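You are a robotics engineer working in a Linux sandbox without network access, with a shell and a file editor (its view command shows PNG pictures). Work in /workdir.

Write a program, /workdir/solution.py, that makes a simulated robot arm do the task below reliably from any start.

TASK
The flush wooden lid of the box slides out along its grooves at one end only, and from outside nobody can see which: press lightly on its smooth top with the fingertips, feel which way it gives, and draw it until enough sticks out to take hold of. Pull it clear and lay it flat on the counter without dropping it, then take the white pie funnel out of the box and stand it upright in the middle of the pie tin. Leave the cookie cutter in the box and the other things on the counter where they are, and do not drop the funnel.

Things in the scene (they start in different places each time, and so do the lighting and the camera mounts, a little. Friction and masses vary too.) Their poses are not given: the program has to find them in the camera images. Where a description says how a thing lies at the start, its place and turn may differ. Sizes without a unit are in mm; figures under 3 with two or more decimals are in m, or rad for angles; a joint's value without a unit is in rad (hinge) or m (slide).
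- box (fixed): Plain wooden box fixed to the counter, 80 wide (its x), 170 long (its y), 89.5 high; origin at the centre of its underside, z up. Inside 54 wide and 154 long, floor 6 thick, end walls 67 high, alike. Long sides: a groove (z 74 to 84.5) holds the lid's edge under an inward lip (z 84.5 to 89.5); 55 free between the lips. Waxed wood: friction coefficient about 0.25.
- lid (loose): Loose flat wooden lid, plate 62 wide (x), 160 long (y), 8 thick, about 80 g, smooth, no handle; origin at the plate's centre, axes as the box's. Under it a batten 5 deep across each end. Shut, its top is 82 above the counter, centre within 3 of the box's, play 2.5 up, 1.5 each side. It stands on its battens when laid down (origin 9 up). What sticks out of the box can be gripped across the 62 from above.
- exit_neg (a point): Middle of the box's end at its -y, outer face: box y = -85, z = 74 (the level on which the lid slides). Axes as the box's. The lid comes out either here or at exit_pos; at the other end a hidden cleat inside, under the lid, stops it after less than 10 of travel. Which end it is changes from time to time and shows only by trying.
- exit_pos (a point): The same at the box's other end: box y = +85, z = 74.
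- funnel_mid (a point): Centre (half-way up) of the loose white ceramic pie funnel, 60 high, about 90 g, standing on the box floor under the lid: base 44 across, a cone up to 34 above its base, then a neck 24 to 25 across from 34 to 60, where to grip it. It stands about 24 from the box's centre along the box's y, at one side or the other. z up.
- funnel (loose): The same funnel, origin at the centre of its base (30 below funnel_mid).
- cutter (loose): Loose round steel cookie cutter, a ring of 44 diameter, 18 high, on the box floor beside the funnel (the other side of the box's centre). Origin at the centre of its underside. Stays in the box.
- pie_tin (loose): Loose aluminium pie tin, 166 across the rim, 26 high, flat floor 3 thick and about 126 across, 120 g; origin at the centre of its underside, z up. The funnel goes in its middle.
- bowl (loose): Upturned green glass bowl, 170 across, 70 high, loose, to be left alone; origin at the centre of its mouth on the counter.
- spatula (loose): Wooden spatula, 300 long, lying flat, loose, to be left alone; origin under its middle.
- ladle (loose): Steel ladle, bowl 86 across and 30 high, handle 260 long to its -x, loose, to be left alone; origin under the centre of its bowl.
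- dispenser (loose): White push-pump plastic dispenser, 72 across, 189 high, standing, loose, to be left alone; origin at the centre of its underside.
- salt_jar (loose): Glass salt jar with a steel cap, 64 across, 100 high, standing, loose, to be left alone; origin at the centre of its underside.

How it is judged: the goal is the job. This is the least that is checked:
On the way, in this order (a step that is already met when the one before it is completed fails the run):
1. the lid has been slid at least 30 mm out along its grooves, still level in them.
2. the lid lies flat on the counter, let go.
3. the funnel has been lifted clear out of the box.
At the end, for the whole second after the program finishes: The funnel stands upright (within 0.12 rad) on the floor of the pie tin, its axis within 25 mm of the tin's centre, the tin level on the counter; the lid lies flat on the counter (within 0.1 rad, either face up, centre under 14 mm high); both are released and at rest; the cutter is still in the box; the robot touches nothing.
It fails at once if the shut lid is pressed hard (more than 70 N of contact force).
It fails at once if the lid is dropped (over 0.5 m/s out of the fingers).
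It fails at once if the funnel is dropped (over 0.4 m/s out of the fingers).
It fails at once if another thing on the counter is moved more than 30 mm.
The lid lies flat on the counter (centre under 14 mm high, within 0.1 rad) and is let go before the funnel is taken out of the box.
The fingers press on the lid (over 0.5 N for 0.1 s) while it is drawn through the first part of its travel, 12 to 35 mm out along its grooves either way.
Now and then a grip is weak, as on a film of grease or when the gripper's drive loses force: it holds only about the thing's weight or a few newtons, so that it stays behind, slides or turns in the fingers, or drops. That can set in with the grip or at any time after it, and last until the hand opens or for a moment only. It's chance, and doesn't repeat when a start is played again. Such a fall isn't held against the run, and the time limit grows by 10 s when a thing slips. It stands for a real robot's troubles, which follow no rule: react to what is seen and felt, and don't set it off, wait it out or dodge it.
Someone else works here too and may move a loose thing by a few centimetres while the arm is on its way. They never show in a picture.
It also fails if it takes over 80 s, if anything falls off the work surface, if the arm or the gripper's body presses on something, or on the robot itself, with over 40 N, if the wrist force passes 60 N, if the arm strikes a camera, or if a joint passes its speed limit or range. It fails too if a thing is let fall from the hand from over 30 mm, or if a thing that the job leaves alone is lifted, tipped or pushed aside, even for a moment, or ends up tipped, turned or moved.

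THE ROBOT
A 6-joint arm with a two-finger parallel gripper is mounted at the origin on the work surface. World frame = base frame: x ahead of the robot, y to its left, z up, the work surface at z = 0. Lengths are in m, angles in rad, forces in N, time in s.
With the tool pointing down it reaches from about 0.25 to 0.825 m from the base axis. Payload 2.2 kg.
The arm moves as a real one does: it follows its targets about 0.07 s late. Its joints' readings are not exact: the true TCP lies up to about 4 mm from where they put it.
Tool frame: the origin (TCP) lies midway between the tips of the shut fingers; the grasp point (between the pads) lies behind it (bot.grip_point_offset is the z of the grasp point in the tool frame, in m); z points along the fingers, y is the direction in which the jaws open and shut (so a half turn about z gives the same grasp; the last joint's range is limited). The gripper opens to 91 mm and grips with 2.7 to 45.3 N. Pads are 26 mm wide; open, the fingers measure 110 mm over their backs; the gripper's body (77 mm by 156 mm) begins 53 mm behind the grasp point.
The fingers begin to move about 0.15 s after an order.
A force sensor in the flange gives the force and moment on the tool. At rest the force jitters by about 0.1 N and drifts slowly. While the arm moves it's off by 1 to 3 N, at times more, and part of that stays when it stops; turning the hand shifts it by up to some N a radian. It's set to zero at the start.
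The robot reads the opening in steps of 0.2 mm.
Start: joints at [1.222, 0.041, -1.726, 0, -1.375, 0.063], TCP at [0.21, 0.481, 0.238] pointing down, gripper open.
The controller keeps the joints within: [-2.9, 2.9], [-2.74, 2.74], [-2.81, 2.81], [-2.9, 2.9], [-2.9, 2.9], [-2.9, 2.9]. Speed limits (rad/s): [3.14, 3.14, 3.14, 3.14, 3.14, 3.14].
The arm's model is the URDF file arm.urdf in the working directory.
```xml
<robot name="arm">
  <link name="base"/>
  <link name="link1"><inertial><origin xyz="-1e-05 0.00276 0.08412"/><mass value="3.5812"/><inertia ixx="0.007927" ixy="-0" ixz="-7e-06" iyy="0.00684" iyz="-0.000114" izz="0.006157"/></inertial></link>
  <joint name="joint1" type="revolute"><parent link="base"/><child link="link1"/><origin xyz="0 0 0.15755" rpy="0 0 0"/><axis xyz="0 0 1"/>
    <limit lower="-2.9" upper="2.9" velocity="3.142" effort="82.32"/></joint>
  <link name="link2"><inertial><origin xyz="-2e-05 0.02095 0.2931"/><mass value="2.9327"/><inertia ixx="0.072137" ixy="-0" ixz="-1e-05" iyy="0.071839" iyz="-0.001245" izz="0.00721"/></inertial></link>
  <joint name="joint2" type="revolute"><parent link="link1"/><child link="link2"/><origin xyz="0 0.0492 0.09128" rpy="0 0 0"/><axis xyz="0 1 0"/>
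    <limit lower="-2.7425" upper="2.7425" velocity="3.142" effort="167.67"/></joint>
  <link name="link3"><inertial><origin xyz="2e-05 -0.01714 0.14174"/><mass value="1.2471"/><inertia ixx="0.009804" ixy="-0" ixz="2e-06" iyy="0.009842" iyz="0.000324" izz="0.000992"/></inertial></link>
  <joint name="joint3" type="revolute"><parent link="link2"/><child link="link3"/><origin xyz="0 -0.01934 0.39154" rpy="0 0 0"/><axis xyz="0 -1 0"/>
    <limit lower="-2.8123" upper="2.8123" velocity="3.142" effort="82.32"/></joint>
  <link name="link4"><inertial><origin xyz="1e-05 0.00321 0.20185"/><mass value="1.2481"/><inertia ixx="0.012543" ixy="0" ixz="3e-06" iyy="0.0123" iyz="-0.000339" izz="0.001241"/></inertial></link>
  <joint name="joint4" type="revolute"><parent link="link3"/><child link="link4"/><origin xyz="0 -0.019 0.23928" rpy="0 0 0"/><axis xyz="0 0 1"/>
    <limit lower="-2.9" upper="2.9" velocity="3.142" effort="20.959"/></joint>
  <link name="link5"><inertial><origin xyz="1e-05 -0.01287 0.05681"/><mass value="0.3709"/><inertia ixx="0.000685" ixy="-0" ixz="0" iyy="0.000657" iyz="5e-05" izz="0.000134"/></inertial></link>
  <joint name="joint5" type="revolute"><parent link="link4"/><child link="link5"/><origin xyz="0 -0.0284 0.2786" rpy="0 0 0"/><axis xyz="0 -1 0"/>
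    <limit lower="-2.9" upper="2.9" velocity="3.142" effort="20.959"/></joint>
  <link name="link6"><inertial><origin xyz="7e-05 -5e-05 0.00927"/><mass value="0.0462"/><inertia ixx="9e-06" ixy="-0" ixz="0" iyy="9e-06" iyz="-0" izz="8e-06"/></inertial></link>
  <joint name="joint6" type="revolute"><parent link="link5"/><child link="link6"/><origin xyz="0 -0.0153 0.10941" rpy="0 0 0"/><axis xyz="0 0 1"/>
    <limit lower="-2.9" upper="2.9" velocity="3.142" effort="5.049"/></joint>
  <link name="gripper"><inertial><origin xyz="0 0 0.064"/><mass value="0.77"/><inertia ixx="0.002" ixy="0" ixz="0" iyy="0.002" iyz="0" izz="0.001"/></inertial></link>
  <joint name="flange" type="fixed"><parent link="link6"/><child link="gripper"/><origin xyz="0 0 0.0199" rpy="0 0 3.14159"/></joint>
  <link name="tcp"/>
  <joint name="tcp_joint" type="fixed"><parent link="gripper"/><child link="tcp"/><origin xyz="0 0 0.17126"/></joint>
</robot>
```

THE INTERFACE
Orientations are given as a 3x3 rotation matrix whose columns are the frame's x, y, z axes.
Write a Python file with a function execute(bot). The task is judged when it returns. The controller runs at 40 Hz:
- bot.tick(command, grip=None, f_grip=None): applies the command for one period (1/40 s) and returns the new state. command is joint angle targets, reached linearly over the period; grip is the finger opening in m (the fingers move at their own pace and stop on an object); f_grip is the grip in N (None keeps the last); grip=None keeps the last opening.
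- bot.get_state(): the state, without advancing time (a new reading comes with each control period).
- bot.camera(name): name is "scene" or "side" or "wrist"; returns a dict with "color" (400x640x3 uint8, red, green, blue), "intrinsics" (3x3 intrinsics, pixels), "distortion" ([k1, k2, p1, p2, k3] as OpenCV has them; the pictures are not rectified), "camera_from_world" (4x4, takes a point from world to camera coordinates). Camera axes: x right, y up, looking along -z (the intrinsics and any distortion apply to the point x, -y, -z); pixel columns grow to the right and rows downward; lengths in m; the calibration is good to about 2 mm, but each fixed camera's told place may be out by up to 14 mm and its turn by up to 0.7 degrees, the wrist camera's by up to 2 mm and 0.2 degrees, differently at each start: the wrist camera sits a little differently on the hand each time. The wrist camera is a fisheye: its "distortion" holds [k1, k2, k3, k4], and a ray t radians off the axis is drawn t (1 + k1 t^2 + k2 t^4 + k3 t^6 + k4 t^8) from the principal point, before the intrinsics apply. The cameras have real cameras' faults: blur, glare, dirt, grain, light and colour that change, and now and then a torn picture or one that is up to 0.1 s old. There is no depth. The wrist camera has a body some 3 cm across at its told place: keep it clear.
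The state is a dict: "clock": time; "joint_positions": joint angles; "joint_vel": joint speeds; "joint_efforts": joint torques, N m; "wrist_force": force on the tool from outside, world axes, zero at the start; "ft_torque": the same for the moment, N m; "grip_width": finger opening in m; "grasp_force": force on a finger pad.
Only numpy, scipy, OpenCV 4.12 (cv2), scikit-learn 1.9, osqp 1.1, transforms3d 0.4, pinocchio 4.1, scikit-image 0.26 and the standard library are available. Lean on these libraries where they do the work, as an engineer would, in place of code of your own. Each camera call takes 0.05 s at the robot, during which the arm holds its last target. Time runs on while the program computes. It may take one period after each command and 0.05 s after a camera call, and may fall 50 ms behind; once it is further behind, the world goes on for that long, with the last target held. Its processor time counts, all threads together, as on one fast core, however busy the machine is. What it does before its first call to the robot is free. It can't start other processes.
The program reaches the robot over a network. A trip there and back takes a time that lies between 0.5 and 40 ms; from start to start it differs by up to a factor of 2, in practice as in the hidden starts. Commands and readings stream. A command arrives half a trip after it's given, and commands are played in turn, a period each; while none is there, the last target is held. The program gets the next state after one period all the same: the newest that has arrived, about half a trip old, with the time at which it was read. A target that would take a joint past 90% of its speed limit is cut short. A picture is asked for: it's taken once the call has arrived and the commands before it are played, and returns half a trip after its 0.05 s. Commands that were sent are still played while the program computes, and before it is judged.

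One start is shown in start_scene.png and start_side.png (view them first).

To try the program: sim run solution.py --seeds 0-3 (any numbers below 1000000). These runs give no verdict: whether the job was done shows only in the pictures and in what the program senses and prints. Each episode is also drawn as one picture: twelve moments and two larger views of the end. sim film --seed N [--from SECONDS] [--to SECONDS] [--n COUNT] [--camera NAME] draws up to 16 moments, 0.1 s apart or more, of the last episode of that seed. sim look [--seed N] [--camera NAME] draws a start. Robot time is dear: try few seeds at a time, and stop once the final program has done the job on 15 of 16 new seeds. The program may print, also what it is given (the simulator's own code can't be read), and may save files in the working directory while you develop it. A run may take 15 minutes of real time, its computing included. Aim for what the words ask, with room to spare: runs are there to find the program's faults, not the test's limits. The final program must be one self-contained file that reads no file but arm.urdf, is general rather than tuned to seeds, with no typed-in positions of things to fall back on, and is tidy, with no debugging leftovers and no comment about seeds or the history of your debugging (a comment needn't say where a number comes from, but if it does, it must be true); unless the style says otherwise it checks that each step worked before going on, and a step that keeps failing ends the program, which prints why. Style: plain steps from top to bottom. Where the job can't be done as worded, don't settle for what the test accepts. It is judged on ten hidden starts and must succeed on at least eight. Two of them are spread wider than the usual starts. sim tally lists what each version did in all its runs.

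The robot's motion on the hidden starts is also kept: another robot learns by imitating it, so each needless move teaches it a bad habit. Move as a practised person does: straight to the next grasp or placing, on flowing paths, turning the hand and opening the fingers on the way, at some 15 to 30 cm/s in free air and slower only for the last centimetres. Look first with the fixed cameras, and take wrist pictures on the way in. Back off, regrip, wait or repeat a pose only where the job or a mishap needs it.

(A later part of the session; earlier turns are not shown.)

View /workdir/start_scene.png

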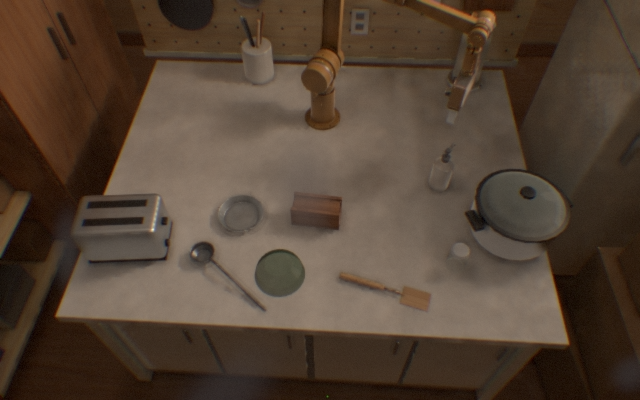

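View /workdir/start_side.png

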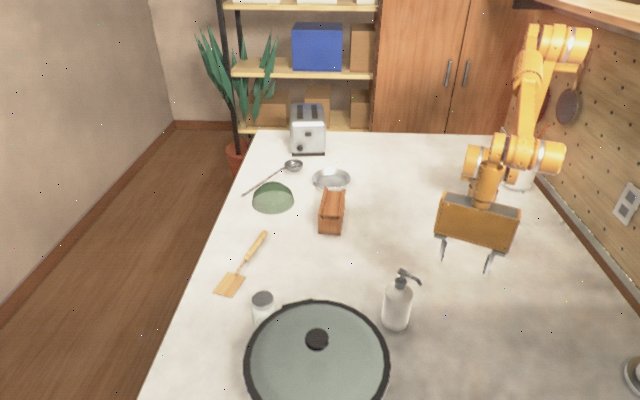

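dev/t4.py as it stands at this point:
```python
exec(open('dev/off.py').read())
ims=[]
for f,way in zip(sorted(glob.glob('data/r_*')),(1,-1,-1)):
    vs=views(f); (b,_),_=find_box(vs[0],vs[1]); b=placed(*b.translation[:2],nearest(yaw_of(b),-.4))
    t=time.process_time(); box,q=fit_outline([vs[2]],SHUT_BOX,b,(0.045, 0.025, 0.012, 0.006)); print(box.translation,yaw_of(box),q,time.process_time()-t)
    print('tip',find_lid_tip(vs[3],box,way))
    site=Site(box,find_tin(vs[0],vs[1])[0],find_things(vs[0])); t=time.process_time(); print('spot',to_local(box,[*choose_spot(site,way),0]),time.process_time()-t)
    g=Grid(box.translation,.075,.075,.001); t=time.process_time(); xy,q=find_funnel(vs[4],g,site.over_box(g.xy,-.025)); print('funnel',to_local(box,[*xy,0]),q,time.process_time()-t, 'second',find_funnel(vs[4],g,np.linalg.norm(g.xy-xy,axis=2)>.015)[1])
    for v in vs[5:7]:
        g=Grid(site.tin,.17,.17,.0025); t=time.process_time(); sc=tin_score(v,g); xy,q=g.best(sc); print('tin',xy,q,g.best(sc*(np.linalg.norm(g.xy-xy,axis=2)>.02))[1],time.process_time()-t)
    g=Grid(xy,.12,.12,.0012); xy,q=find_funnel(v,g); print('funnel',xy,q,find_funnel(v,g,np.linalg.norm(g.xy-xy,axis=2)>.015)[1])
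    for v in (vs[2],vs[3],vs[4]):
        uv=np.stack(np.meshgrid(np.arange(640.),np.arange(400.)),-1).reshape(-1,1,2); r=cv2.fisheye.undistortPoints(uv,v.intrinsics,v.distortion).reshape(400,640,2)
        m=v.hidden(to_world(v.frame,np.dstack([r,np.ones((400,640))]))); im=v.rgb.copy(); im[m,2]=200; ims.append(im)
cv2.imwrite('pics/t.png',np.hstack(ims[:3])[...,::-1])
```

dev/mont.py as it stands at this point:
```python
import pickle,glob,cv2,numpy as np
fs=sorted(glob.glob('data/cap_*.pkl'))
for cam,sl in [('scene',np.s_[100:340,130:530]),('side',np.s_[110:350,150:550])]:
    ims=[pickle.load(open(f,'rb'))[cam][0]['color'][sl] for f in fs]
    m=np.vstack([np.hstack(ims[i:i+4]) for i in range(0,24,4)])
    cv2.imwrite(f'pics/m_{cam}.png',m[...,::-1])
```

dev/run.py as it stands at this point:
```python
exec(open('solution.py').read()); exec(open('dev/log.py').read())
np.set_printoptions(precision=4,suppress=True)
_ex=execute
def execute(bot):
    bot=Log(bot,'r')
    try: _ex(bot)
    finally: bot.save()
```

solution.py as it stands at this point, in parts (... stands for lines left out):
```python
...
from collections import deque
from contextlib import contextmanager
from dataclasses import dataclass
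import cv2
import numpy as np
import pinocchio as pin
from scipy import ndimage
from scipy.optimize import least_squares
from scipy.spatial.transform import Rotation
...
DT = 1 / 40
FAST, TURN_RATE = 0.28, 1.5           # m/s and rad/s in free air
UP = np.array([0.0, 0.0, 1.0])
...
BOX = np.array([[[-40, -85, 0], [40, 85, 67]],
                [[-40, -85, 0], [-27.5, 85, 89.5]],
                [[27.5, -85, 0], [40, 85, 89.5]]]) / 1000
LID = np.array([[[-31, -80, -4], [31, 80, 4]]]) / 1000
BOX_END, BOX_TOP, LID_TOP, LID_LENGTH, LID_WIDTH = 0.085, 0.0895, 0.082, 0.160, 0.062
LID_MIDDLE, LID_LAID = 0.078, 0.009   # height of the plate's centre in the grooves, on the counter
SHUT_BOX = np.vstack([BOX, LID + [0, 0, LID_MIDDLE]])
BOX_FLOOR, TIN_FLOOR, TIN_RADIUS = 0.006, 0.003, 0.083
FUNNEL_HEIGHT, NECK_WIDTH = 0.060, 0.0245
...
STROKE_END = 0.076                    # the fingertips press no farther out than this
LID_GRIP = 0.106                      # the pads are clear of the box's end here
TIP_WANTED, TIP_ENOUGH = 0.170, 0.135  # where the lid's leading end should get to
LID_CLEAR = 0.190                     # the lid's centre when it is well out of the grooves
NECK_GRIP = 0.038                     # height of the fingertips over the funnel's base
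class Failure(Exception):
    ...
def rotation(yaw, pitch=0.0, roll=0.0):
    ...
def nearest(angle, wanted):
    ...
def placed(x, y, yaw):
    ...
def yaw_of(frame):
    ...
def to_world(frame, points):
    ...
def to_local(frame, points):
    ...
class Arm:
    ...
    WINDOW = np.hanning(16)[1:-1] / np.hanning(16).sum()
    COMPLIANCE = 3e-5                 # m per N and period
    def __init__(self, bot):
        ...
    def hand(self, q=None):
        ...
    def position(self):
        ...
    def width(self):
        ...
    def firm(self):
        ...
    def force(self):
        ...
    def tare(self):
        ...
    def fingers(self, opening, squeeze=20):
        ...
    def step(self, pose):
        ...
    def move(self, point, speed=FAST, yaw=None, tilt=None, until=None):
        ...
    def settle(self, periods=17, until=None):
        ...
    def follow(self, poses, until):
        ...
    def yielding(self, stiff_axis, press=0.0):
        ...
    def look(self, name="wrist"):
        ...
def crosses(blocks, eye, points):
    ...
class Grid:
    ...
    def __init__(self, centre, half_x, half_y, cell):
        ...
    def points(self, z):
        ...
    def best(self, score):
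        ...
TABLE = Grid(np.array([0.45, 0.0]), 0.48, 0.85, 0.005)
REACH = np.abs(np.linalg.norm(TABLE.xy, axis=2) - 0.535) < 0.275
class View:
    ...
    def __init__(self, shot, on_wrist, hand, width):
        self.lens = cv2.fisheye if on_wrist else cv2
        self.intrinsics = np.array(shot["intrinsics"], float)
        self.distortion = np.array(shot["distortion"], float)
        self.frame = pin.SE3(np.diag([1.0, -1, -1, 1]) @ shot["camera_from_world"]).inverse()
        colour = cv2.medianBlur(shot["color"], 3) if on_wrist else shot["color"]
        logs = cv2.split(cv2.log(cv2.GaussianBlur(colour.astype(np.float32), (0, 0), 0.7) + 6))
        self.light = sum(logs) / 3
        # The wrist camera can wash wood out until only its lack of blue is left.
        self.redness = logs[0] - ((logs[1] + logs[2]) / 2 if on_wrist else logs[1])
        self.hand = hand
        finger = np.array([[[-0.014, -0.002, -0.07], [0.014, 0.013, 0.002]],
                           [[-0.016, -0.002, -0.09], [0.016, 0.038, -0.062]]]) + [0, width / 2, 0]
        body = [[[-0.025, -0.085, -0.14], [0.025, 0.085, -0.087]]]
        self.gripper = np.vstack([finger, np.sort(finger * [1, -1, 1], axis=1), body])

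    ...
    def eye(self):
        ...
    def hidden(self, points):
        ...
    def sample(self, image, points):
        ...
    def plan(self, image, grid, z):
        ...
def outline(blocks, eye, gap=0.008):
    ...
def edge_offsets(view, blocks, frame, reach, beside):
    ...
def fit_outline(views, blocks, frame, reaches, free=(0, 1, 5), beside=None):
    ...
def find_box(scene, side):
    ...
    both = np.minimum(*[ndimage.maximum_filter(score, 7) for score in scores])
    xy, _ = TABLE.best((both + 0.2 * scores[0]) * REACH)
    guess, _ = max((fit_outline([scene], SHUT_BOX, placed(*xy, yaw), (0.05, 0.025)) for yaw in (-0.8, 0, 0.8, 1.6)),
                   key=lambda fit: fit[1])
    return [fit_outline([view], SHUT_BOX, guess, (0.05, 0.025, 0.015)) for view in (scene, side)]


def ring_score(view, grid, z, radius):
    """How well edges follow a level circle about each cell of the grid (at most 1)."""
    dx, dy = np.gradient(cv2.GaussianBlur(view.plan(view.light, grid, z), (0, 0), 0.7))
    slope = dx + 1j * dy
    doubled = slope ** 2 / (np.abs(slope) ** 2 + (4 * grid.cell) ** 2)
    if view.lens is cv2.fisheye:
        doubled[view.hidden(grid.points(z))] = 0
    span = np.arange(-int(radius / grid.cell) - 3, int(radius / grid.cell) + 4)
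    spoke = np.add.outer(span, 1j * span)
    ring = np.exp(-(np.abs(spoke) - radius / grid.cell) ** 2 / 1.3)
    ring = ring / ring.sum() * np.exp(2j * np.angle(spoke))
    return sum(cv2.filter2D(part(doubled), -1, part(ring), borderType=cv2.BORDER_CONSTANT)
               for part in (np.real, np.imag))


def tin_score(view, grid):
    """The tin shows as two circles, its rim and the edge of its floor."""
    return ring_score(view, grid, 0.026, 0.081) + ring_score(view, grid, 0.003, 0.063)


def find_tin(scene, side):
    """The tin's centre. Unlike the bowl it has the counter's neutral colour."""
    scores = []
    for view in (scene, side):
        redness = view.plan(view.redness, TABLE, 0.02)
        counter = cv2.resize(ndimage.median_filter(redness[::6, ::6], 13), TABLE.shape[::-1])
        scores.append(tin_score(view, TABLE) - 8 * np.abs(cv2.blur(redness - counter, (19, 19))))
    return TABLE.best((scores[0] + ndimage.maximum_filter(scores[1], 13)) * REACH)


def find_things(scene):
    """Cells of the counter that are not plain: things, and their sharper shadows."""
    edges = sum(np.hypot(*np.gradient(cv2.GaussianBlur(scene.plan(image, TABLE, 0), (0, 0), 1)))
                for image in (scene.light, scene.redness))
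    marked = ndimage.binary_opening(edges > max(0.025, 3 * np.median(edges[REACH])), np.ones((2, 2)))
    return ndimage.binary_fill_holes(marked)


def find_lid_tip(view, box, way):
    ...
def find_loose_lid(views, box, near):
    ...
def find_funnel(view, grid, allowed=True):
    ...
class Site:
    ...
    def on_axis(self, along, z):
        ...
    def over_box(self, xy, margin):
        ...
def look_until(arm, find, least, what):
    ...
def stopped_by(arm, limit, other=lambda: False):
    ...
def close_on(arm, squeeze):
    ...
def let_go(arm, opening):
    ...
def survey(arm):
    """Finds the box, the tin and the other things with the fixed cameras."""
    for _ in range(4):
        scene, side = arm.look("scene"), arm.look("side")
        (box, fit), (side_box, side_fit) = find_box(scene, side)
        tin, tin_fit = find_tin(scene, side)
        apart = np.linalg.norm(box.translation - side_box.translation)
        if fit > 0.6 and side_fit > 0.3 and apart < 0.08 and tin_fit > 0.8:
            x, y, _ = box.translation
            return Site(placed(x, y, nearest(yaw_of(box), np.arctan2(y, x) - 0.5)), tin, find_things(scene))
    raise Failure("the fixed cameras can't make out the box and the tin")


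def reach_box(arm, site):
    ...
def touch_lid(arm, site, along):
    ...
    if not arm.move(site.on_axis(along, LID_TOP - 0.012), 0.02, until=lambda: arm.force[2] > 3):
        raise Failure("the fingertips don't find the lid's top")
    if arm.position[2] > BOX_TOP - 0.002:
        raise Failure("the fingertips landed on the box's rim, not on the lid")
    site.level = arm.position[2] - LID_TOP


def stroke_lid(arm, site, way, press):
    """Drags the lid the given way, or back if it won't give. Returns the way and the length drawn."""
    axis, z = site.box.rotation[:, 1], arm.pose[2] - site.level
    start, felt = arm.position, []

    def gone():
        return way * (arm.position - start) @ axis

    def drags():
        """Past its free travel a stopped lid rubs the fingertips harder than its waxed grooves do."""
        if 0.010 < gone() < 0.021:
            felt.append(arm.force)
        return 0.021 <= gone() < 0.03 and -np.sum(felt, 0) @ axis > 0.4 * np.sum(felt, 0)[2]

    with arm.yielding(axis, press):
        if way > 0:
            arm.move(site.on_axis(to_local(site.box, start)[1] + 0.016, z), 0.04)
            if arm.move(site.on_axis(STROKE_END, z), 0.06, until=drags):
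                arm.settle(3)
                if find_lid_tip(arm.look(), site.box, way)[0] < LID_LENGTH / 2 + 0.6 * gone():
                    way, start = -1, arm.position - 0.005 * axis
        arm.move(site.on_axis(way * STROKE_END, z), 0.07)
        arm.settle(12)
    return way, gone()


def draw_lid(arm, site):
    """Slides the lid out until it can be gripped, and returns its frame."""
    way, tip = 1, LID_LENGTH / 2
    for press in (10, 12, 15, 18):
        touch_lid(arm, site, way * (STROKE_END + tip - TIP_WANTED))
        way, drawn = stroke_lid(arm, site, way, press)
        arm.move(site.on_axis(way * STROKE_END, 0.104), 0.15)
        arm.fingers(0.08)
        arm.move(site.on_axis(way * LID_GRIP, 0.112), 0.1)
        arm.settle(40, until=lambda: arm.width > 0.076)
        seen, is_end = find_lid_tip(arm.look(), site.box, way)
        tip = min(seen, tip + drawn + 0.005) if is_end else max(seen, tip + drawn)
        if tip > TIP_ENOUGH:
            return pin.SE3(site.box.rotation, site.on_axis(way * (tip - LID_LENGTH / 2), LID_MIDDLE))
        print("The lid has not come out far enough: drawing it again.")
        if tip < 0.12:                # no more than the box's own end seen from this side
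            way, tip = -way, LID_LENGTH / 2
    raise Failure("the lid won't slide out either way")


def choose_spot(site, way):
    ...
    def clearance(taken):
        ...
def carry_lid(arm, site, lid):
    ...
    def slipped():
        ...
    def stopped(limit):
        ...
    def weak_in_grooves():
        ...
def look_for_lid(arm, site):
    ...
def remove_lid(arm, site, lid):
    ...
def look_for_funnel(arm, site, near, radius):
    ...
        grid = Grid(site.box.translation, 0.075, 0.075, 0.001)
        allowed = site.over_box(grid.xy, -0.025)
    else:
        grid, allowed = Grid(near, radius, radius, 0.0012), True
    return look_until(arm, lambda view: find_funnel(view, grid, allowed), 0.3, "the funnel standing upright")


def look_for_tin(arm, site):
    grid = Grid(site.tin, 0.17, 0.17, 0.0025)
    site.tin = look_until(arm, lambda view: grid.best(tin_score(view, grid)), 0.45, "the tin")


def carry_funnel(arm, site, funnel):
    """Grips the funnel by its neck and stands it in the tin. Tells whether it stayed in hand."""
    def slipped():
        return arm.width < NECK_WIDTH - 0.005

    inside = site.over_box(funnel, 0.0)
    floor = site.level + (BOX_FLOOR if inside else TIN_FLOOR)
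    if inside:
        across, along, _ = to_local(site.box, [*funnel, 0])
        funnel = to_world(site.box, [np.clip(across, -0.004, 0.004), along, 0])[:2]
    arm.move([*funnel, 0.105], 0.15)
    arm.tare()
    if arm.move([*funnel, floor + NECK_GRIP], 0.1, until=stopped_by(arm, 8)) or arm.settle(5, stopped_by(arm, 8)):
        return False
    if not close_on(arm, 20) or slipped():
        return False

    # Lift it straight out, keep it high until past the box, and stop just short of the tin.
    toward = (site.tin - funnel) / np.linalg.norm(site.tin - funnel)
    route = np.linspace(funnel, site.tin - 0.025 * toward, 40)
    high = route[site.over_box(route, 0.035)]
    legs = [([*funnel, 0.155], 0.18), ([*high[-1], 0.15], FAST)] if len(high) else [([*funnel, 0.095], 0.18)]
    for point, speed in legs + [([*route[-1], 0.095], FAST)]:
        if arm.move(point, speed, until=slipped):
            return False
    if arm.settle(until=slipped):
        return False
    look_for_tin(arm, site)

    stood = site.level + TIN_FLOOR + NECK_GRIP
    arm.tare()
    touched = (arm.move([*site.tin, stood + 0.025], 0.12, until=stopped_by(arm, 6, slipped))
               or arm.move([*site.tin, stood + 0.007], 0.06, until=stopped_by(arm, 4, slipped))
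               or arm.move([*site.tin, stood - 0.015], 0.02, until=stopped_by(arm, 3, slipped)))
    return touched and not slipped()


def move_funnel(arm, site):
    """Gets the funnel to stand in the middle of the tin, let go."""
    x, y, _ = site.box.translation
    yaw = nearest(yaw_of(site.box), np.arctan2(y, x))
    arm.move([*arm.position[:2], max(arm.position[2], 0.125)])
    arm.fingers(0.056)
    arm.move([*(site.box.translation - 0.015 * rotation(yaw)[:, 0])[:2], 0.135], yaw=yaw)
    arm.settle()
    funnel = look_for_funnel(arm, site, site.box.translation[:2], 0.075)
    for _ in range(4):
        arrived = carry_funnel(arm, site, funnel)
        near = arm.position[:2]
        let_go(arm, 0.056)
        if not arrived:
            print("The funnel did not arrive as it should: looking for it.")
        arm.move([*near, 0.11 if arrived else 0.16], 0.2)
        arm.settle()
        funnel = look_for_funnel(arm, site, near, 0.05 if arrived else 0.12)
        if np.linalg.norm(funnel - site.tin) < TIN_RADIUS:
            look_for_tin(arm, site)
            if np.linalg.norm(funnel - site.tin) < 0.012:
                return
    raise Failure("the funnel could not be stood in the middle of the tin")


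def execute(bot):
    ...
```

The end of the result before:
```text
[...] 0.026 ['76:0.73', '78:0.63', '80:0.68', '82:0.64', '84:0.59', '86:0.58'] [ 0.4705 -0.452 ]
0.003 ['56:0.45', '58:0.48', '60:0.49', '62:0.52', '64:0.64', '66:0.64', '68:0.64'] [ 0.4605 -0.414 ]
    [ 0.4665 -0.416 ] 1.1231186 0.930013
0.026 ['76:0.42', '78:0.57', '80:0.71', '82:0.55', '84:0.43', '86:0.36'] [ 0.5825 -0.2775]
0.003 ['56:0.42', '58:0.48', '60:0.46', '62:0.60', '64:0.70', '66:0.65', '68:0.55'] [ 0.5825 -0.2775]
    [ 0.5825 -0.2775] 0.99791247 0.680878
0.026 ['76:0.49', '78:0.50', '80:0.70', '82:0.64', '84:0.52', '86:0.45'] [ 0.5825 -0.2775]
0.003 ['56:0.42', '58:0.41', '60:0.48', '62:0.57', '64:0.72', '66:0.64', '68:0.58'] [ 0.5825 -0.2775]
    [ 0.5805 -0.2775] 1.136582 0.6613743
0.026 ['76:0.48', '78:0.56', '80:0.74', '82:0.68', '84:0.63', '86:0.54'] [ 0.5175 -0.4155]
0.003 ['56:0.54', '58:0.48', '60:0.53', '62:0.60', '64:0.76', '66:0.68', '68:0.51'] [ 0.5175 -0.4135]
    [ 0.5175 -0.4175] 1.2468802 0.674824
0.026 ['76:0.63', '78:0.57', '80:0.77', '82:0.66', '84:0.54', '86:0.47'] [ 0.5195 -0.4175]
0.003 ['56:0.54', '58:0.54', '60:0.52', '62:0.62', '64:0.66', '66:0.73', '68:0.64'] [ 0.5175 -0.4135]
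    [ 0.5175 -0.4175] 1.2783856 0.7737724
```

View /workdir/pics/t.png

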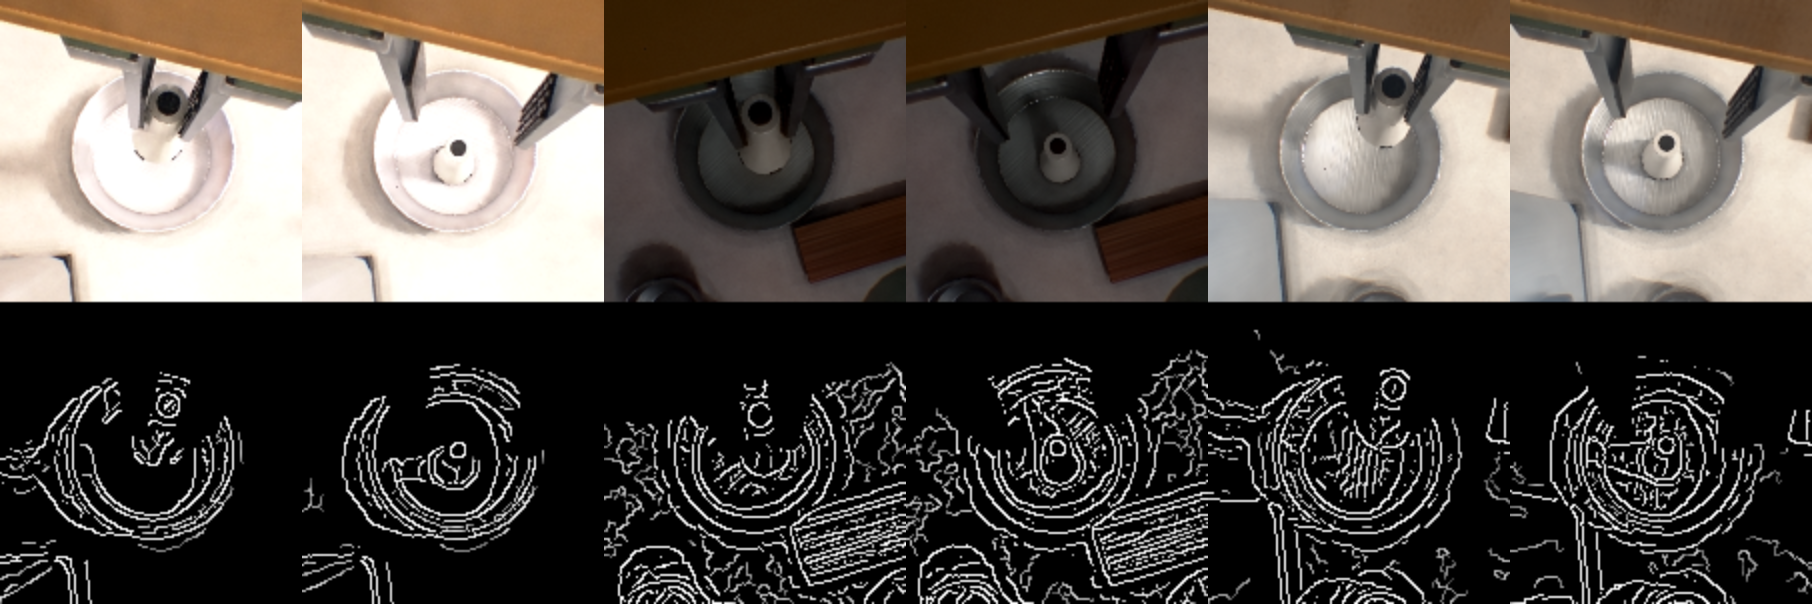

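```bash
cd /workdir; python - <<'E'
s=open('solution.py').read()
a=s.index("def ring_score"); b=s.index("def find_tin")
s=s[:a]+'''def ring_score(view, grid, z, radius):
    """How much of a level circle about each cell of the grid is drawn by sharp edges."""
    light = view.plan(view.light, grid, z)
    dx, dy = np.gradient(cv2.GaussianBlur(light, (0, 0), 0.8) - cv2.GaussianBlur(light, (0, 0), 3))
    edges = cv2.Canny((2000 * dy).astype(np.int16), (2000 * dx).astype(np.int16), 6, 16, L2gradient=True) > 0
    if view.on_wrist:
        edges &= ~view.hidden(grid.points(z))
    slope = dx + 1j * dy
    doubled = edges * slope ** 2 / (np.abs(slope) ** 2 + 0.012 ** 2)    # the same for either polarity
    cells = radius / grid.cell
    span = np.arange(-int(cells) - 3, int(cells) + 4)
    spoke = np.add.outer(span, 1j * span)
    ring = np.exp(2j * np.angle(spoke) - (np.abs(spoke) - cells) ** 2 / 2) / (2 * np.pi * cells)
    return sum(cv2.filter2D(part(doubled), -1, part(ring), borderType=cv2.BORDER_CONSTANT)
               for part in (np.real, np.imag))


def tin_score(view, grid):
    """The tin shows as two circles, its rim and the edge of its floor."""
    return ring_score(view, grid, 0.026, 0.0805) + ring_score(view, grid, TIN_FLOOR, 0.0645)


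'''+s[b:]
s=s.replace("        self.lens = cv2.fisheye if on_wrist else cv2\n","        self.on_wrist = on_wrist\n        self.lens = cv2.fisheye if on_wrist else cv2\n")
s=s.replace("grid = Grid(site.tin, 0.17, 0.17, 0.0025)","grid = Grid(site.tin, 0.16, 0.16, 0.002)")
open('solution.py','w').write(s)
E
sed -i 's/Grid(site.tin,.17,.17,.0025)/Grid(site.tin,.16,.16,.002)/; s/axis=2)>.02))/axis=2)>.012))/' dev/t4.py; OMP_NUM_THREADS=1 python dev/t4.py | grep tin
cat > dev/t6.py <<'E'
exec(open('dev/off.py').read())
import solution
H=pin.SE3(rotation(1.16,0,np.pi),np.array([.21,.48,.238]))
keep=[]
ob=Grid.best
def best(s,sc): keep.append(sc); return ob(s,sc)
Grid.best=best
for f in sorted(glob.glob('data/cap_*.pkl')):
  d=pickle.load(open(f,'rb'))
  for k in (0,1):
    vs=[View(d[c][k],False,H,.09) for c in ('scene','side')]
    xy,q=find_tin(*vs); r=ob(TABLE,keep[-1]*(np.linalg.norm(TABLE.xy-xy,axis=2)>.06)); (a,q1),(b,q2)=find_box(*vs)
    print(xy,'%.2f'%q,r[0],'%.2f | %.2f %.2f'%(r[1],q1,q2),end='\n' if k else '   ')
E
OMP_NUM_THREADS=1 python dev/t6.py
```

```text
tin [ 0.464 -0.417] 1.092181 0.7411585 0.039176362999999936
tin [ 0.464 -0.419] 1.1570866 0.8630061 0.03905062899999989
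tin [ 0.582 -0.279] 1.3879414 0.8307867 0.034760946000000015
tin [ 0.582 -0.279] 1.5100629 0.9850018 0.03794830300000007
tin [ 0.519 -0.416] 1.4265082 0.75719345 0.03680507699999991
tin [ 0.519 -0.416] 1.5070384 0.9246663 0.03721279599999994
[ 0.44  -0.415] 2.16 [ 0.485 -0.375] 0.87 | 0.98 0.96   [ 0.44  -0.415] 2.09 [ 0.485 -0.375] 0.87 | 0.99 0.96
[ 0.6   -0.265] 2.10 [ 0.795 -0.085] 1.09 | 1.00 0.76   [ 0.6   -0.265] 2.12 [ 0.79  -0.085] 1.06 | 1.00 0.76
[ 0.505 -0.38 ] 2.27 [ 0.8   -0.115] 1.05 | 0.99 0.98   [ 0.505 -0.38 ] 2.30 [ 0.8   -0.115] 1.05 | 0.99 0.98
[ 0.675 -0.22 ] 2.37 [ 0.805 -0.075] 1.34 | 1.00 1.00   [ 0.675 -0.22 ] 2.46 [ 0.805 -0.075] 1.39 | 1.00 1.00
[ 0.515 -0.385] 2.23 [ 0.77  -0.115] 1.16 | 1.00 0.99   [ 0.515 -0.385] 2.30 [ 0.77 -0.11] 1.09 | 1.00 0.99
[ 0.51 -0.41] 1.74 [ 0.8   -0.115] 1.25 | 1.00 0.80   [ 0.51 -0.41] 1.76 [ 0.8   -0.115] 1.28 | 1.00 0.80
[ 0.485 -0.395] 1.76 [0.105 0.24 ] 0.70 | 1.00 0.99   [ 0.485 -0.395] 1.80 [0.345 0.525] 0.73 | 1.00 0.99
[ 0.44  -0.225] 1.96 [ 0.765 -0.13 ] 1.24 | 1.00 0.74   [ 0.44  -0.225] 1.98 [ 0.78 -0.13] 1.22 | 1.00 0.91
[ 0.41 -0.34] 1.27 [ 0.77  -0.105] 1.17 | 1.00 0.99   [ 0.41 -0.34] 1.25 [ 0.77  -0.105] 1.15 | 1.00 0.99
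[ 0.475 -0.245] 2.00 [ 0.805 -0.08 ] 1.31 | 1.00 0.90   [ 0.475 -0.245] 2.04 [ 0.805 -0.08 ] 1.29 | 1.00 0.89
[ 0.405 -0.48 ] 1.80 [ 0.765 -0.115] 1.49 | 0.98 0.99   [ 0.405 -0.48 ] 1.72 [ 0.765 -0.115] 1.39 | 0.97 0.99
[ 0.465 -0.4  ] 2.20 [ 0.425 -0.355] 1.00 | 0.98 0.98   [ 0.465 -0.4  ] 2.19 [ 0.425 -0.355] 0.99 | 0.98 0.98
[ 0.565 -0.34 ] 2.10 [ 0.765 -0.095] 1.68 | 1.00 0.72   [ 0.565 -0.34 ] 2.13 [ 0.78 -0.09] 1.59 | 1.00 0.74
[ 0.585 -0.35 ] 2.57 [ 0.54 -0.39] 1.13 | 1.00 0.91   [ 0.585 -0.35 ] 2.54 [ 0.54 -0.39] 1.10 | 1.00 0.91
[ 0.555 -0.3  ] 1.89 [ 0.8   -0.105] 1.24 | 1.00 0.67   [ 0.555 -0.3  ] 1.92 [ 0.8   -0.105] 1.24 | 1.00 0.67
[ 0.585 -0.22 ] 2.03 [ 0.78  -0.145] 1.54 | 0.92 1.00   [ 0.585 -0.22 ] 2.06 [ 0.795 -0.14 ] 1.50 | 0.93 0.99
[ 0.475 -0.29 ] 2.08 [ 0.45  -0.345] 1.06 | 1.00 0.99   [ 0.475 -0.29 ] 2.06 [ 0.45  -0.345] 1.03 | 1.00 0.99
[ 0.415 -0.42 ] 2.00 [ 0.75 -0.25] 0.85 | 1.00 0.99   [ 0.415 -0.42 ] 1.98 [ 0.75 -0.25] 0.81 | 1.00 0.99
[ 0.36 -0.31] 1.74 [ 0.785 -0.105] 0.83 | 1.00 0.96   [ 0.36 -0.31] 1.75 [ 0.785 -0.105] 0.82 | 1.00 0.99
[ 0.655 -0.215] 2.14 [ 0.795 -0.085] 1.40 | 0.95 0.65   [ 0.655 -0.215] 2.16 [ 0.795 -0.08 ] 1.35 | 0.93 0.64
[ 0.44 -0.25] 2.67 [ 0.79  -0.145] 1.45 | 1.00 1.00   [ 0.44 -0.25] 2.69 [ 0.79  -0.145] 1.44 | 1.00 1.00
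[ 0.425 -0.47 ] 2.01 [ 0.38 -0.43] 0.96 | 0.99 0.88   [ 0.425 -0.47 ] 2.02 [ 0.375 -0.435] 1.04 | 0.99 0.90
[ 0.555 -0.385] 2.40 [ 0.76 -0.12] 0.81 | 1.00 0.71   [ 0.555 -0.385] 2.37 [0.65 0.36] 0.78 | 1.00 0.71
[ 0.785 -0.06 ] 1.64 [ 0.45 -0.34] 1.62 | 1.00 0.99   [ 0.45 -0.34] 1.64 [ 0.785 -0.06 ] 1.64 | 1.00 0.99
```

```bash
cd /workdir; python - <<'E'
s=open('solution.py').read()
a=s.index("def find_tin"); b=s.index("def find_things")
s=s[:a]+'''def find_tin(scene, side):
    """The tin's centre. The bowl is as round and as wide, but it is the greenest thing there."""
    green = 0
    for view in (scene, side):
        redness = view.plan(view.redness, TABLE, 0.03)
        counter = cv2.resize(ndimage.median_filter(redness[::6, ::6], 13), TABLE.shape[::-1])
        green = green + cv2.blur(counter - redness, (21, 21))
    bowl, _ = TABLE.best(green * ndimage.maximum_filter(REACH, 21))
    score = tin_score(scene, TABLE) + ndimage.maximum_filter(tin_score(side, TABLE), 13)
    return TABLE.best(score * (REACH & (np.linalg.norm(TABLE.xy - bowl, axis=2) > 0.11)))


'''+s[b:]
open('solution.py','w').write(s)
s=open('dev/t6.py').read()
s=s.replace("(a,q1),(b,q2)=find_box(*vs)","bo,q1=ob(TABLE,keep[-2]); b2,q2=ob(TABLE,keep[-2]*(np.linalg.norm(TABLE.xy-bo,axis=2)>.12))").replace("(r[1],q1,q2),","(r[1],q1,q2),bo,b2,").replace("(0,1):","(1,):")
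open('dev/t6.py','w').write(s)
E
OMP_NUM_THREADS=1 python dev/t6.py
```

```text
[ 0.44  -0.415] 2.12 [0.575 0.47 ] 0.98 | 0.28 0.11 [ 0.755 -0.085] [0.72 0.03]
[ 0.6   -0.265] 2.65 [ 0.545 -0.29 ] 1.17 | 0.26 0.07 [ 0.795 -0.11 ] [0.8  0.01]
[ 0.505 -0.385] 2.54 [ 0.545 -0.34 ] 1.12 | 0.11 0.10 [ 0.855 -0.135] [-0.01 -0.7 ]
[ 0.675 -0.22 ] 2.75 [ 0.7   -0.275] 1.32 | 0.13 0.10 [ 0.84 -0.13] [0.515 0.7  ]
[ 0.515 -0.385] 2.61 [ 0.57 -0.36] 1.24 | 0.18 0.17 [ 0.785 -0.09 ] [0.505 0.625]
[ 0.51 -0.41] 2.09 [0.64  0.075] 1.26 | 0.17 0.06 [ 0.825 -0.135] [ 0.49  -0.405]
[ 0.485 -0.395] 1.93 [0.64 0.49] 1.12 | 0.25 0.09 [ 0.8  -0.11] [0.78 0.01]
[ 0.44  -0.225] 2.16 [ 0.48 -0.27] 1.05 | 0.18 0.10 [ 0.795 -0.15 ] [0.52 0.61]
[ 0.41 -0.34] 1.88 [0.58  0.035] 1.13 | 0.22 0.09 [ 0.755 -0.135] [ 0.75  -0.015]
[ 0.475 -0.245] 2.19 [0.575 0.165] 1.24 | 0.19 0.08 [ 0.82  -0.075] [-0.03  -0.705]
[ 0.405 -0.48 ] 2.16 [ 0.465 -0.495] 1.17 | 0.16 0.05 [ 0.79  -0.095] [0.31  0.705]
[ 0.465 -0.4  ] 2.47 [ 0.425 -0.355] 1.15 | 0.20 0.08 [ 0.81 -0.13] [ 0.085 -0.705]
[ 0.565 -0.34 ] 2.61 [0.55  0.135] 1.28 | 0.14 0.10 [ 0.765 -0.09 ] [0.46  0.625]
[ 0.585 -0.35 ] 2.54 [ 0.54 -0.39] 1.12 | 0.33 0.13 [ 0.84 -0.13] [ 0.805 -0.015]
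[ 0.555 -0.3  ] 2.16 [0.495 0.19 ] 1.31 | 0.19 0.07 [ 0.81 -0.13] [ 0.805 -0.01 ]
[ 0.585 -0.22 ] 2.37 [0.61 0.13] 1.27 | 0.18 0.09 [ 0.805 -0.185] [ 0.085 -0.705]
[ 0.475 -0.29 ] 2.35 [ 0.45  -0.345] 1.20 | 0.25 0.10 [ 0.855 -0.12 ] [ 0.835 -0.24 ]
[ 0.415 -0.42 ] 2.42 [0.55  0.055] 1.08 | 0.18 0.07 [ 0.825 -0.115] [ 0.395 -0.44 ]
[ 0.36 -0.31] 2.51 [ 0.42  -0.315] 1.32 | 0.24 0.12 [ 0.805 -0.13 ] [0.5  0.64]
[ 0.655 -0.215] 2.61 [0.495 0.06 ] 1.27 | 0.18 0.06 [ 0.795 -0.1  ] [0.545 0.62 ]
[ 0.44 -0.25] 2.77 [ 0.48  -0.295] 1.18 | 0.18 0.08 [ 0.805 -0.175] [ 0.795 -0.055]
[ 0.425 -0.47 ] 2.23 [ 0.375 -0.435] 1.19 | 0.30 0.11 [ 0.79  -0.125] [0.665 0.54 ]
[ 0.555 -0.385] 2.58 [0.585 0.505] 1.21 | 0.28 0.11 [ 0.77  -0.145] [ 0.765 -0.025]
[ 0.45 -0.34] 2.11 [0.615 0.495] 1.03 | 0.16 0.08 [ 0.8   -0.095] [ 0.64 -0.59]
```

```bash
cd /workdir; python - <<'E'
s=open('solution.py').read()
s=s.replace('''    bowl, _ = TABLE.best(green * ndimage.maximum_filter(REACH, 21))
    score = tin_score(scene, TABLE) + ndimage.maximum_filter(tin_score(side, TABLE), 13)
''','''    score = tin_score(scene, TABLE) + ndimage.maximum_filter(tin_score(side, TABLE), 13)
    bowl, _ = TABLE.best(green * np.minimum(ndimage.maximum_filter(score * REACH, 21), 1.5))
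''').replace("but it is the greenest thing there","but it is the greener of the two")
s=s.replace('''    return TABLE.best(score * (REACH & (np.linalg.norm(TABLE.xy - bowl, axis=2) > 0.11)))''','''    return TABLE.best(score * (REACH & (np.linalg.norm(TABLE.xy - bowl, axis=2) > 0.12)))''')
s=s.replace("tin_fit > 0.8","tin_fit > 1.3").replace('0.45, "the tin")','0.7, "the tin")')
open('solution.py','w').write(s)
E
OMP_NUM_THREADS=1 python dev/t6.py | cut -c1-75
cat > dev/run.py <<'E'
exec(open('solution.py').read()); exec(open('dev/log.py').read())
np.set_printoptions(precision=4,suppress=True)
BOT=[None]
def _fmt(r):
    if isinstance(r,tuple): return ' '.join(_fmt(x) for x in r)
    if isinstance(r,pin.SE3): return '%s ypr %s'%(r.translation,Rotation.from_matrix(r.rotation).as_euler('ZYX'))
    if isinstance(r,(float,np.floating)): return '%.4f'%r
    return str(r)
def _wrap(n,extra=None):
    f=globals()[n]
    def g(*a,**k):
        r=f(*a,**k); print('%.1f'%BOT[0].st['clock'],n,_fmt(r),extra(*a) if extra else ''); return r
    globals()[n]=g
for n in 'find_tin find_lid_tip find_loose_lid find_funnel choose_spot'.split(): _wrap(n)
_wrap('reach_box',lambda a,s:_fmt(s.box)); _wrap('look_for_tin',lambda a,s:s.tin); _wrap('stroke_lid',lambda a,s,*_:s.level)
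for n in ('carry_lid','carry_funnel'): _wrap(n,lambda a,s,*_:(a.position-[0,0,s.level],a.width))
_wrap('close_on',lambda a,*_:(a.width,round(a.state['grasp_force'],1)))
_ex=execute
def execute(bot):
    bot=Log(bot,'s'); BOT[0]=bot
    try: _ex(bot)
    finally: bot.save()
E
sim run dev/run.py --seeds 1-6
```

```text
[ 0.44  -0.415] 2.12 [0.575 0.47 ] 0.98 | 0.41 0.14 [ 0.755 -0.085] [0.695 
[ 0.6   -0.265] 2.65 [ 0.545 -0.29 ] 1.17 | 0.38 0.10 [ 0.795 -0.11 ] [ 0.5
[ 0.505 -0.385] 2.54 [ 0.545 -0.34 ] 1.12 | 0.16 0.06 [ 0.85  -0.145] [ 0.8
[ 0.675 -0.22 ] 2.75 [ 0.7   -0.275] 1.32 | 0.20 0.10 [ 0.84 -0.13] [ 0.825
[ 0.515 -0.385] 2.61 [ 0.57 -0.36] 1.24 | 0.27 0.15 [ 0.785 -0.09 ] [0.495 
[ 0.51 -0.41] 2.09 [0.64  0.075] 1.26 | 0.25 0.09 [ 0.825 -0.135] [ 0.49  -
[ 0.485 -0.395] 1.93 [0.64 0.49] 1.12 | 0.37 0.10 [ 0.8  -0.11] [0.78 0.01]
[ 0.44  -0.225] 2.16 [ 0.48 -0.27] 1.05 | 0.28 0.09 [ 0.795 -0.15 ] [ 0.76 
[ 0.41 -0.34] 1.88 [0.58  0.035] 1.13 | 0.32 0.13 [ 0.755 -0.135] [ 0.75  -
[ 0.475 -0.245] 2.19 [0.575 0.165] 1.24 | 0.29 0.07 [ 0.82  -0.075] [0.735 
[ 0.405 -0.48 ] 2.16 [ 0.465 -0.495] 1.17 | 0.23 0.05 [ 0.79  -0.095] [ 0.3
[ 0.465 -0.4  ] 2.47 [ 0.425 -0.355] 1.15 | 0.30 0.08 [ 0.81 -0.13] [ 0.435
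[ 0.565 -0.34 ] 2.61 [0.55  0.135] 1.28 | 0.21 0.09 [ 0.765 -0.09 ] [0.46  
[ 0.585 -0.35 ] 2.54 [ 0.54 -0.39] 1.12 | 0.50 0.18 [ 0.84 -0.13] [ 0.79 -0
[ 0.555 -0.3  ] 2.16 [0.495 0.19 ] 1.31 | 0.29 0.11 [ 0.81 -0.13] [ 0.805 -
[ 0.585 -0.22 ] 2.37 [0.61 0.13] 1.27 | 0.27 0.12 [ 0.805 -0.185] [ 0.77 -0
[ 0.475 -0.29 ] 2.35 [ 0.45  -0.345] 1.20 | 0.15 0.06 [ 0.85 -0.12] [ 0.815
[ 0.415 -0.42 ] 2.42 [0.55  0.055] 1.08 | 0.26 0.11 [ 0.825 -0.115] [ 0.395
[ 0.36 -0.31] 2.51 [ 0.42  -0.315] 1.32 | 0.37 0.16 [ 0.805 -0.13 ] [ 0.37 
[ 0.655 -0.215] 2.61 [0.495 0.06 ] 1.27 | 0.27 0.07 [ 0.795 -0.1  ] [ 0.645
[ 0.44 -0.25] 2.77 [ 0.48  -0.295] 1.18 | 0.27 0.12 [ 0.805 -0.175] [ 0.795
[ 0.425 -0.47 ] 2.23 [ 0.375 -0.435] 1.19 | 0.45 0.12 [ 0.79  -0.125] [ 0.7
[ 0.555 -0.385] 2.58 [0.585 0.505] 1.21 | 0.41 0.16 [ 0.77  -0.145] [ 0.765
[ 0.45 -0.34] 2.11 [0.615 0.495] 1.03 | 0.24 0.12 [ 0.8   -0.095] [0.725 0.
seed 1: ran (22.07 s, 0.12 s of it while the program computed)
  peaks (forces smoothed over 0.04 s; joint_speed as a share of its limit): {'wrist_N': 16.23, 'joint_speed': 0.63}
  printed:
    0.0 find_tin [ 0.6   -0.265] 2.6285 
    3.0 reach_box None [0.6134 0.0236 0.    ] ypr [0.226 0.    0.   ]
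    5.3 find_lid_tip 0.0860 True 
    7.0 stroke_lid -1 0.0825 -0.0012120827730229683
    7.9 find_lid_tip 0.1580 False 
    7.9 choose_spot [ 0.385 -0.175] 
    9.0 close_on True (0.061712, 29.9)
    12.3 carry_lid True (array([ 0.3904, -0.1982,  0.005 ]), 0.061712)
    14.6 find_funnel [0.6164 0.0026] 0.8556 
    16.2 close_on True (0.023896, 20.0)
    18.2 look_for_tin None [ 0.5846 -0.2637]
    19.6 carry_funnel True (array([ 0.5847, -0.264 ,  0.0405]), 0.023896)
    20.6 find_funnel [ 0.5859 -0.2616] 2.0552 
    20.6 look_for_tin None [ 0.5846 -0.2657]
    Done: the lid lies on the counter and the funnel stands in the tin.
    log data/s_221373082.pkl
seed 2: stopped at 16.74 s: the force at the wrist passed 60 N (16.74 s, 0.7 s of it while the program computed)
  peaks (forces smoothed over 0.04 s; joint_speed as a share of its limit): {'wrist_N': 61.31, 'joint_speed': 0.22}
  printed:
    0.0 find_tin [ 0.505 -0.38 ] 2.5062 
    2.9 reach_box None [0.64   0.0742 0.    ] ypr [-0.2095  0.      0.    ]
    5.1 find_lid_tip 0.0860 True 
    6.9 stroke_lid -1 0.0821 -0.0012251674572644616
    7.8 find_lid_tip 0.1560 False 
    7.8 choose_spot [ 0.47  -0.175] 
    8.9 close_on True (0.061712, 30.0)
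    9.0 carry_lid False (array([ 0.6179, -0.0296,  0.0723]), 0.061944)
    The lid did not arrive as it should: looking for it.
    11.3 find_loose_lid [ 0.6235 -0.0091  0.0724] ypr [-0.2061 -0.026   0.0054] 1.0000 
    11.3 choose_spot [ 0.47  -0.175] 
    13.6 close_on True (0.061712, 30.0)
    16.5 carry_lid True (array([ 0.4653, -0.1962,  0.0003]), 0.061712)
    log data/s_221367347.pkl
seed 3: ran (21.52 s, 0.18 s of it while the program computed)
  peaks (forces smoothed over 0.04 s; joint_speed as a share of its limit): {'wrist_N': 17.68, 'joint_speed': 0.63}; upsets: ['pie_tin was moved 25 mm at 8.8 s']
  printed:
    0.0 find_tin [ 0.675 -0.22 ] 2.6796 
    2.4 reach_box None [0.4656 0.1377 0.    ] ypr [0.041 0.    0.   ]
    4.7 find_lid_tip 0.0860 True 
    6.3 stroke_lid -1 0.0830 -0.00119537779326305
    7.3 find_lid_tip 0.1560 False 
    7.3 choose_spot [ 0.38  -0.175] 
    8.4 close_on True (0.061712, 29.9)
    11.1 carry_lid True (array([ 0.381 , -0.1985,  0.0051]), 0.061712)
    13.5 find_funnel [0.4656 0.1647] 1.4760 
    15.1 close_on True (0.023896, 20.0)
    17.7 look_for_tin None [ 0.6538 -0.1924]
    19.0 carry_funnel True (array([ 0.6539, -0.1925,  0.0405]), 0.023896)
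    20.1 find_funnel [ 0.6551 -0.1925] 1.2576 
    20.1 look_for_tin None [ 0.6558 -0.1944]
    Done: the lid lies on the counter and the funnel stands in the tin.
    log data/s_221375166.pkl
seed 4: ran (22.2 s, 0.13 s of it while the program computed)
  peaks (forces smoothed over 0.04 s; joint_speed as a share of its limit): {'wrist_N': 18.35, 'joint_speed': 0.4}
  printed:
    0.0 find_tin [ 0.515 -0.385] 2.5579 
    2.6 reach_box None [0.5753 0.1452 0.    ] ypr [-0.2115  0.      0.    ]
    5.9 stroke_lid 1 0.0843 -0.0012203781028766597
    6.8 find_lid_tip 0.1660 True 
    6.8 choose_spot [0.355 0.21 ] 
    7.8 close_on True (0.061712, 30.0)
    11.4 carry_lid True (array([0.3594, 0.2298, 0.0046]), 0.061712)
    13.6 find_funnel [0.5843 0.1692] 1.0424 
    15.3 close_on True (0.023896, 20.0)
    18.3 look_for_tin None [ 0.5398 -0.3818]
    19.7 carry_funnel True (array([ 0.5401, -0.3826,  0.0405]), 0.023896)
    20.8 find_funnel [ 0.5413 -0.3826] 1.1193 
    20.8 look_for_tin None [ 0.5398 -0.3818]
    Done: the lid lies on the counter and the funnel stands in the tin.
    log data/s_221373810.pkl
seed 5: ran (22.35 s, 0.12 s of it while the program computed)
  peaks (forces smoothed over 0.04 s; joint_speed as a share of its limit): {'wrist_N': 19.97, 'joint_speed': 0.58}
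  printed:
    0.0 find_tin [ 0.51 -0.41] 2.0982 
    3.0 reach_box None [0.6674 0.0667 0.    ] ypr [-0.1165  0.      0.    ]
    5.3 find_lid_tip 0.0860 True 
    7.0 stroke_lid -1 0.0784 -0.001201393815437421
    7.9 find_lid_tip 0.1560 False 
    7.9 choose_spot [ 0.635 -0.22 ] 
    9.0 close_on True (0.061712, 30.0)
    11.6 carry_lid True (array([ 0.6321, -0.2478,  0.0035]), 0.061712)
    13.9 find_funnel [0.6734 0.0907] 2.1035 
    15.6 close_on True (0.023896, 20.0)
    18.4 look_for_tin None [ 0.5157 -0.397 ]
    19.8 carry_funnel True (array([ 0.5159, -0.3979,  0.0405]), 0.023896)
    20.9 find_funnel [ 0.5171 -0.3979] 2.2406 
    20.9 look_for_tin None [ 0.5157 -0.397 ]
    Done: the lid lies on the counter and the funnel stands in the tin.
    log data/s_221398171.pkl
seed 6: ran (21.57 s, 0.11 s of it while the program computed)
  peaks (forces smoothed over 0.04 s; joint_speed as a share of its limit): {'wrist_N': 14.91, 'joint_speed': 0.6}
  printed:
    0.0 find_tin [ 0.485 -0.395] 1.8819 
    3.2 reach_box None [ 0.6581 -0.0277  0.    ] ypr [-0.0595  0.      0.    ]
    5.4 find_lid_tip 0.0860 True 
    7.1 stroke_lid -1 0.0771 -0.0012189229057525813
    8.0 find_lid_tip 0.1560 False 
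    8.0 choose_spot [ 0.655 -0.24 ] 
    9.0 close_on True (0.061712, 29.9)
    11.3 carry_lid True (array([ 0.6534, -0.2695,  0.0037]), 0.061712)
    13.5 find_funnel [ 0.6601 -0.0017] 0.5100 
    15.2 close_on True (0.023896, 20.0)
    17.7 look_for_tin None [ 0.4728 -0.3889]
    19.1 carry_funnel True (array([ 0.4727, -0.3894,  0.0405]), 0.023896)
    20.1 find_funnel [ 0.4727 -0.3906] 1.0926 
    20.1 look_for_tin None [ 0.4748 -0.3889]
    Done: the lid lies on the counter and the funnel stands in the tin.
    log data/s_221403930.pkl
seed 1 drawn, picture: /workdir/pics/film_39_1.png
seed 2 drawn, picture: /workdir/pics/film_39_2.png
seed 3 drawn, picture: /workdir/pics/film_39_3.png
seed 4 drawn, picture: /workdir/pics/film_39_4.png
seed 5 drawn, picture: /workdir/pics/film_39_5.png
seed 6 drawn, picture: /workdir/pics/film_39_6.png
6 run
```

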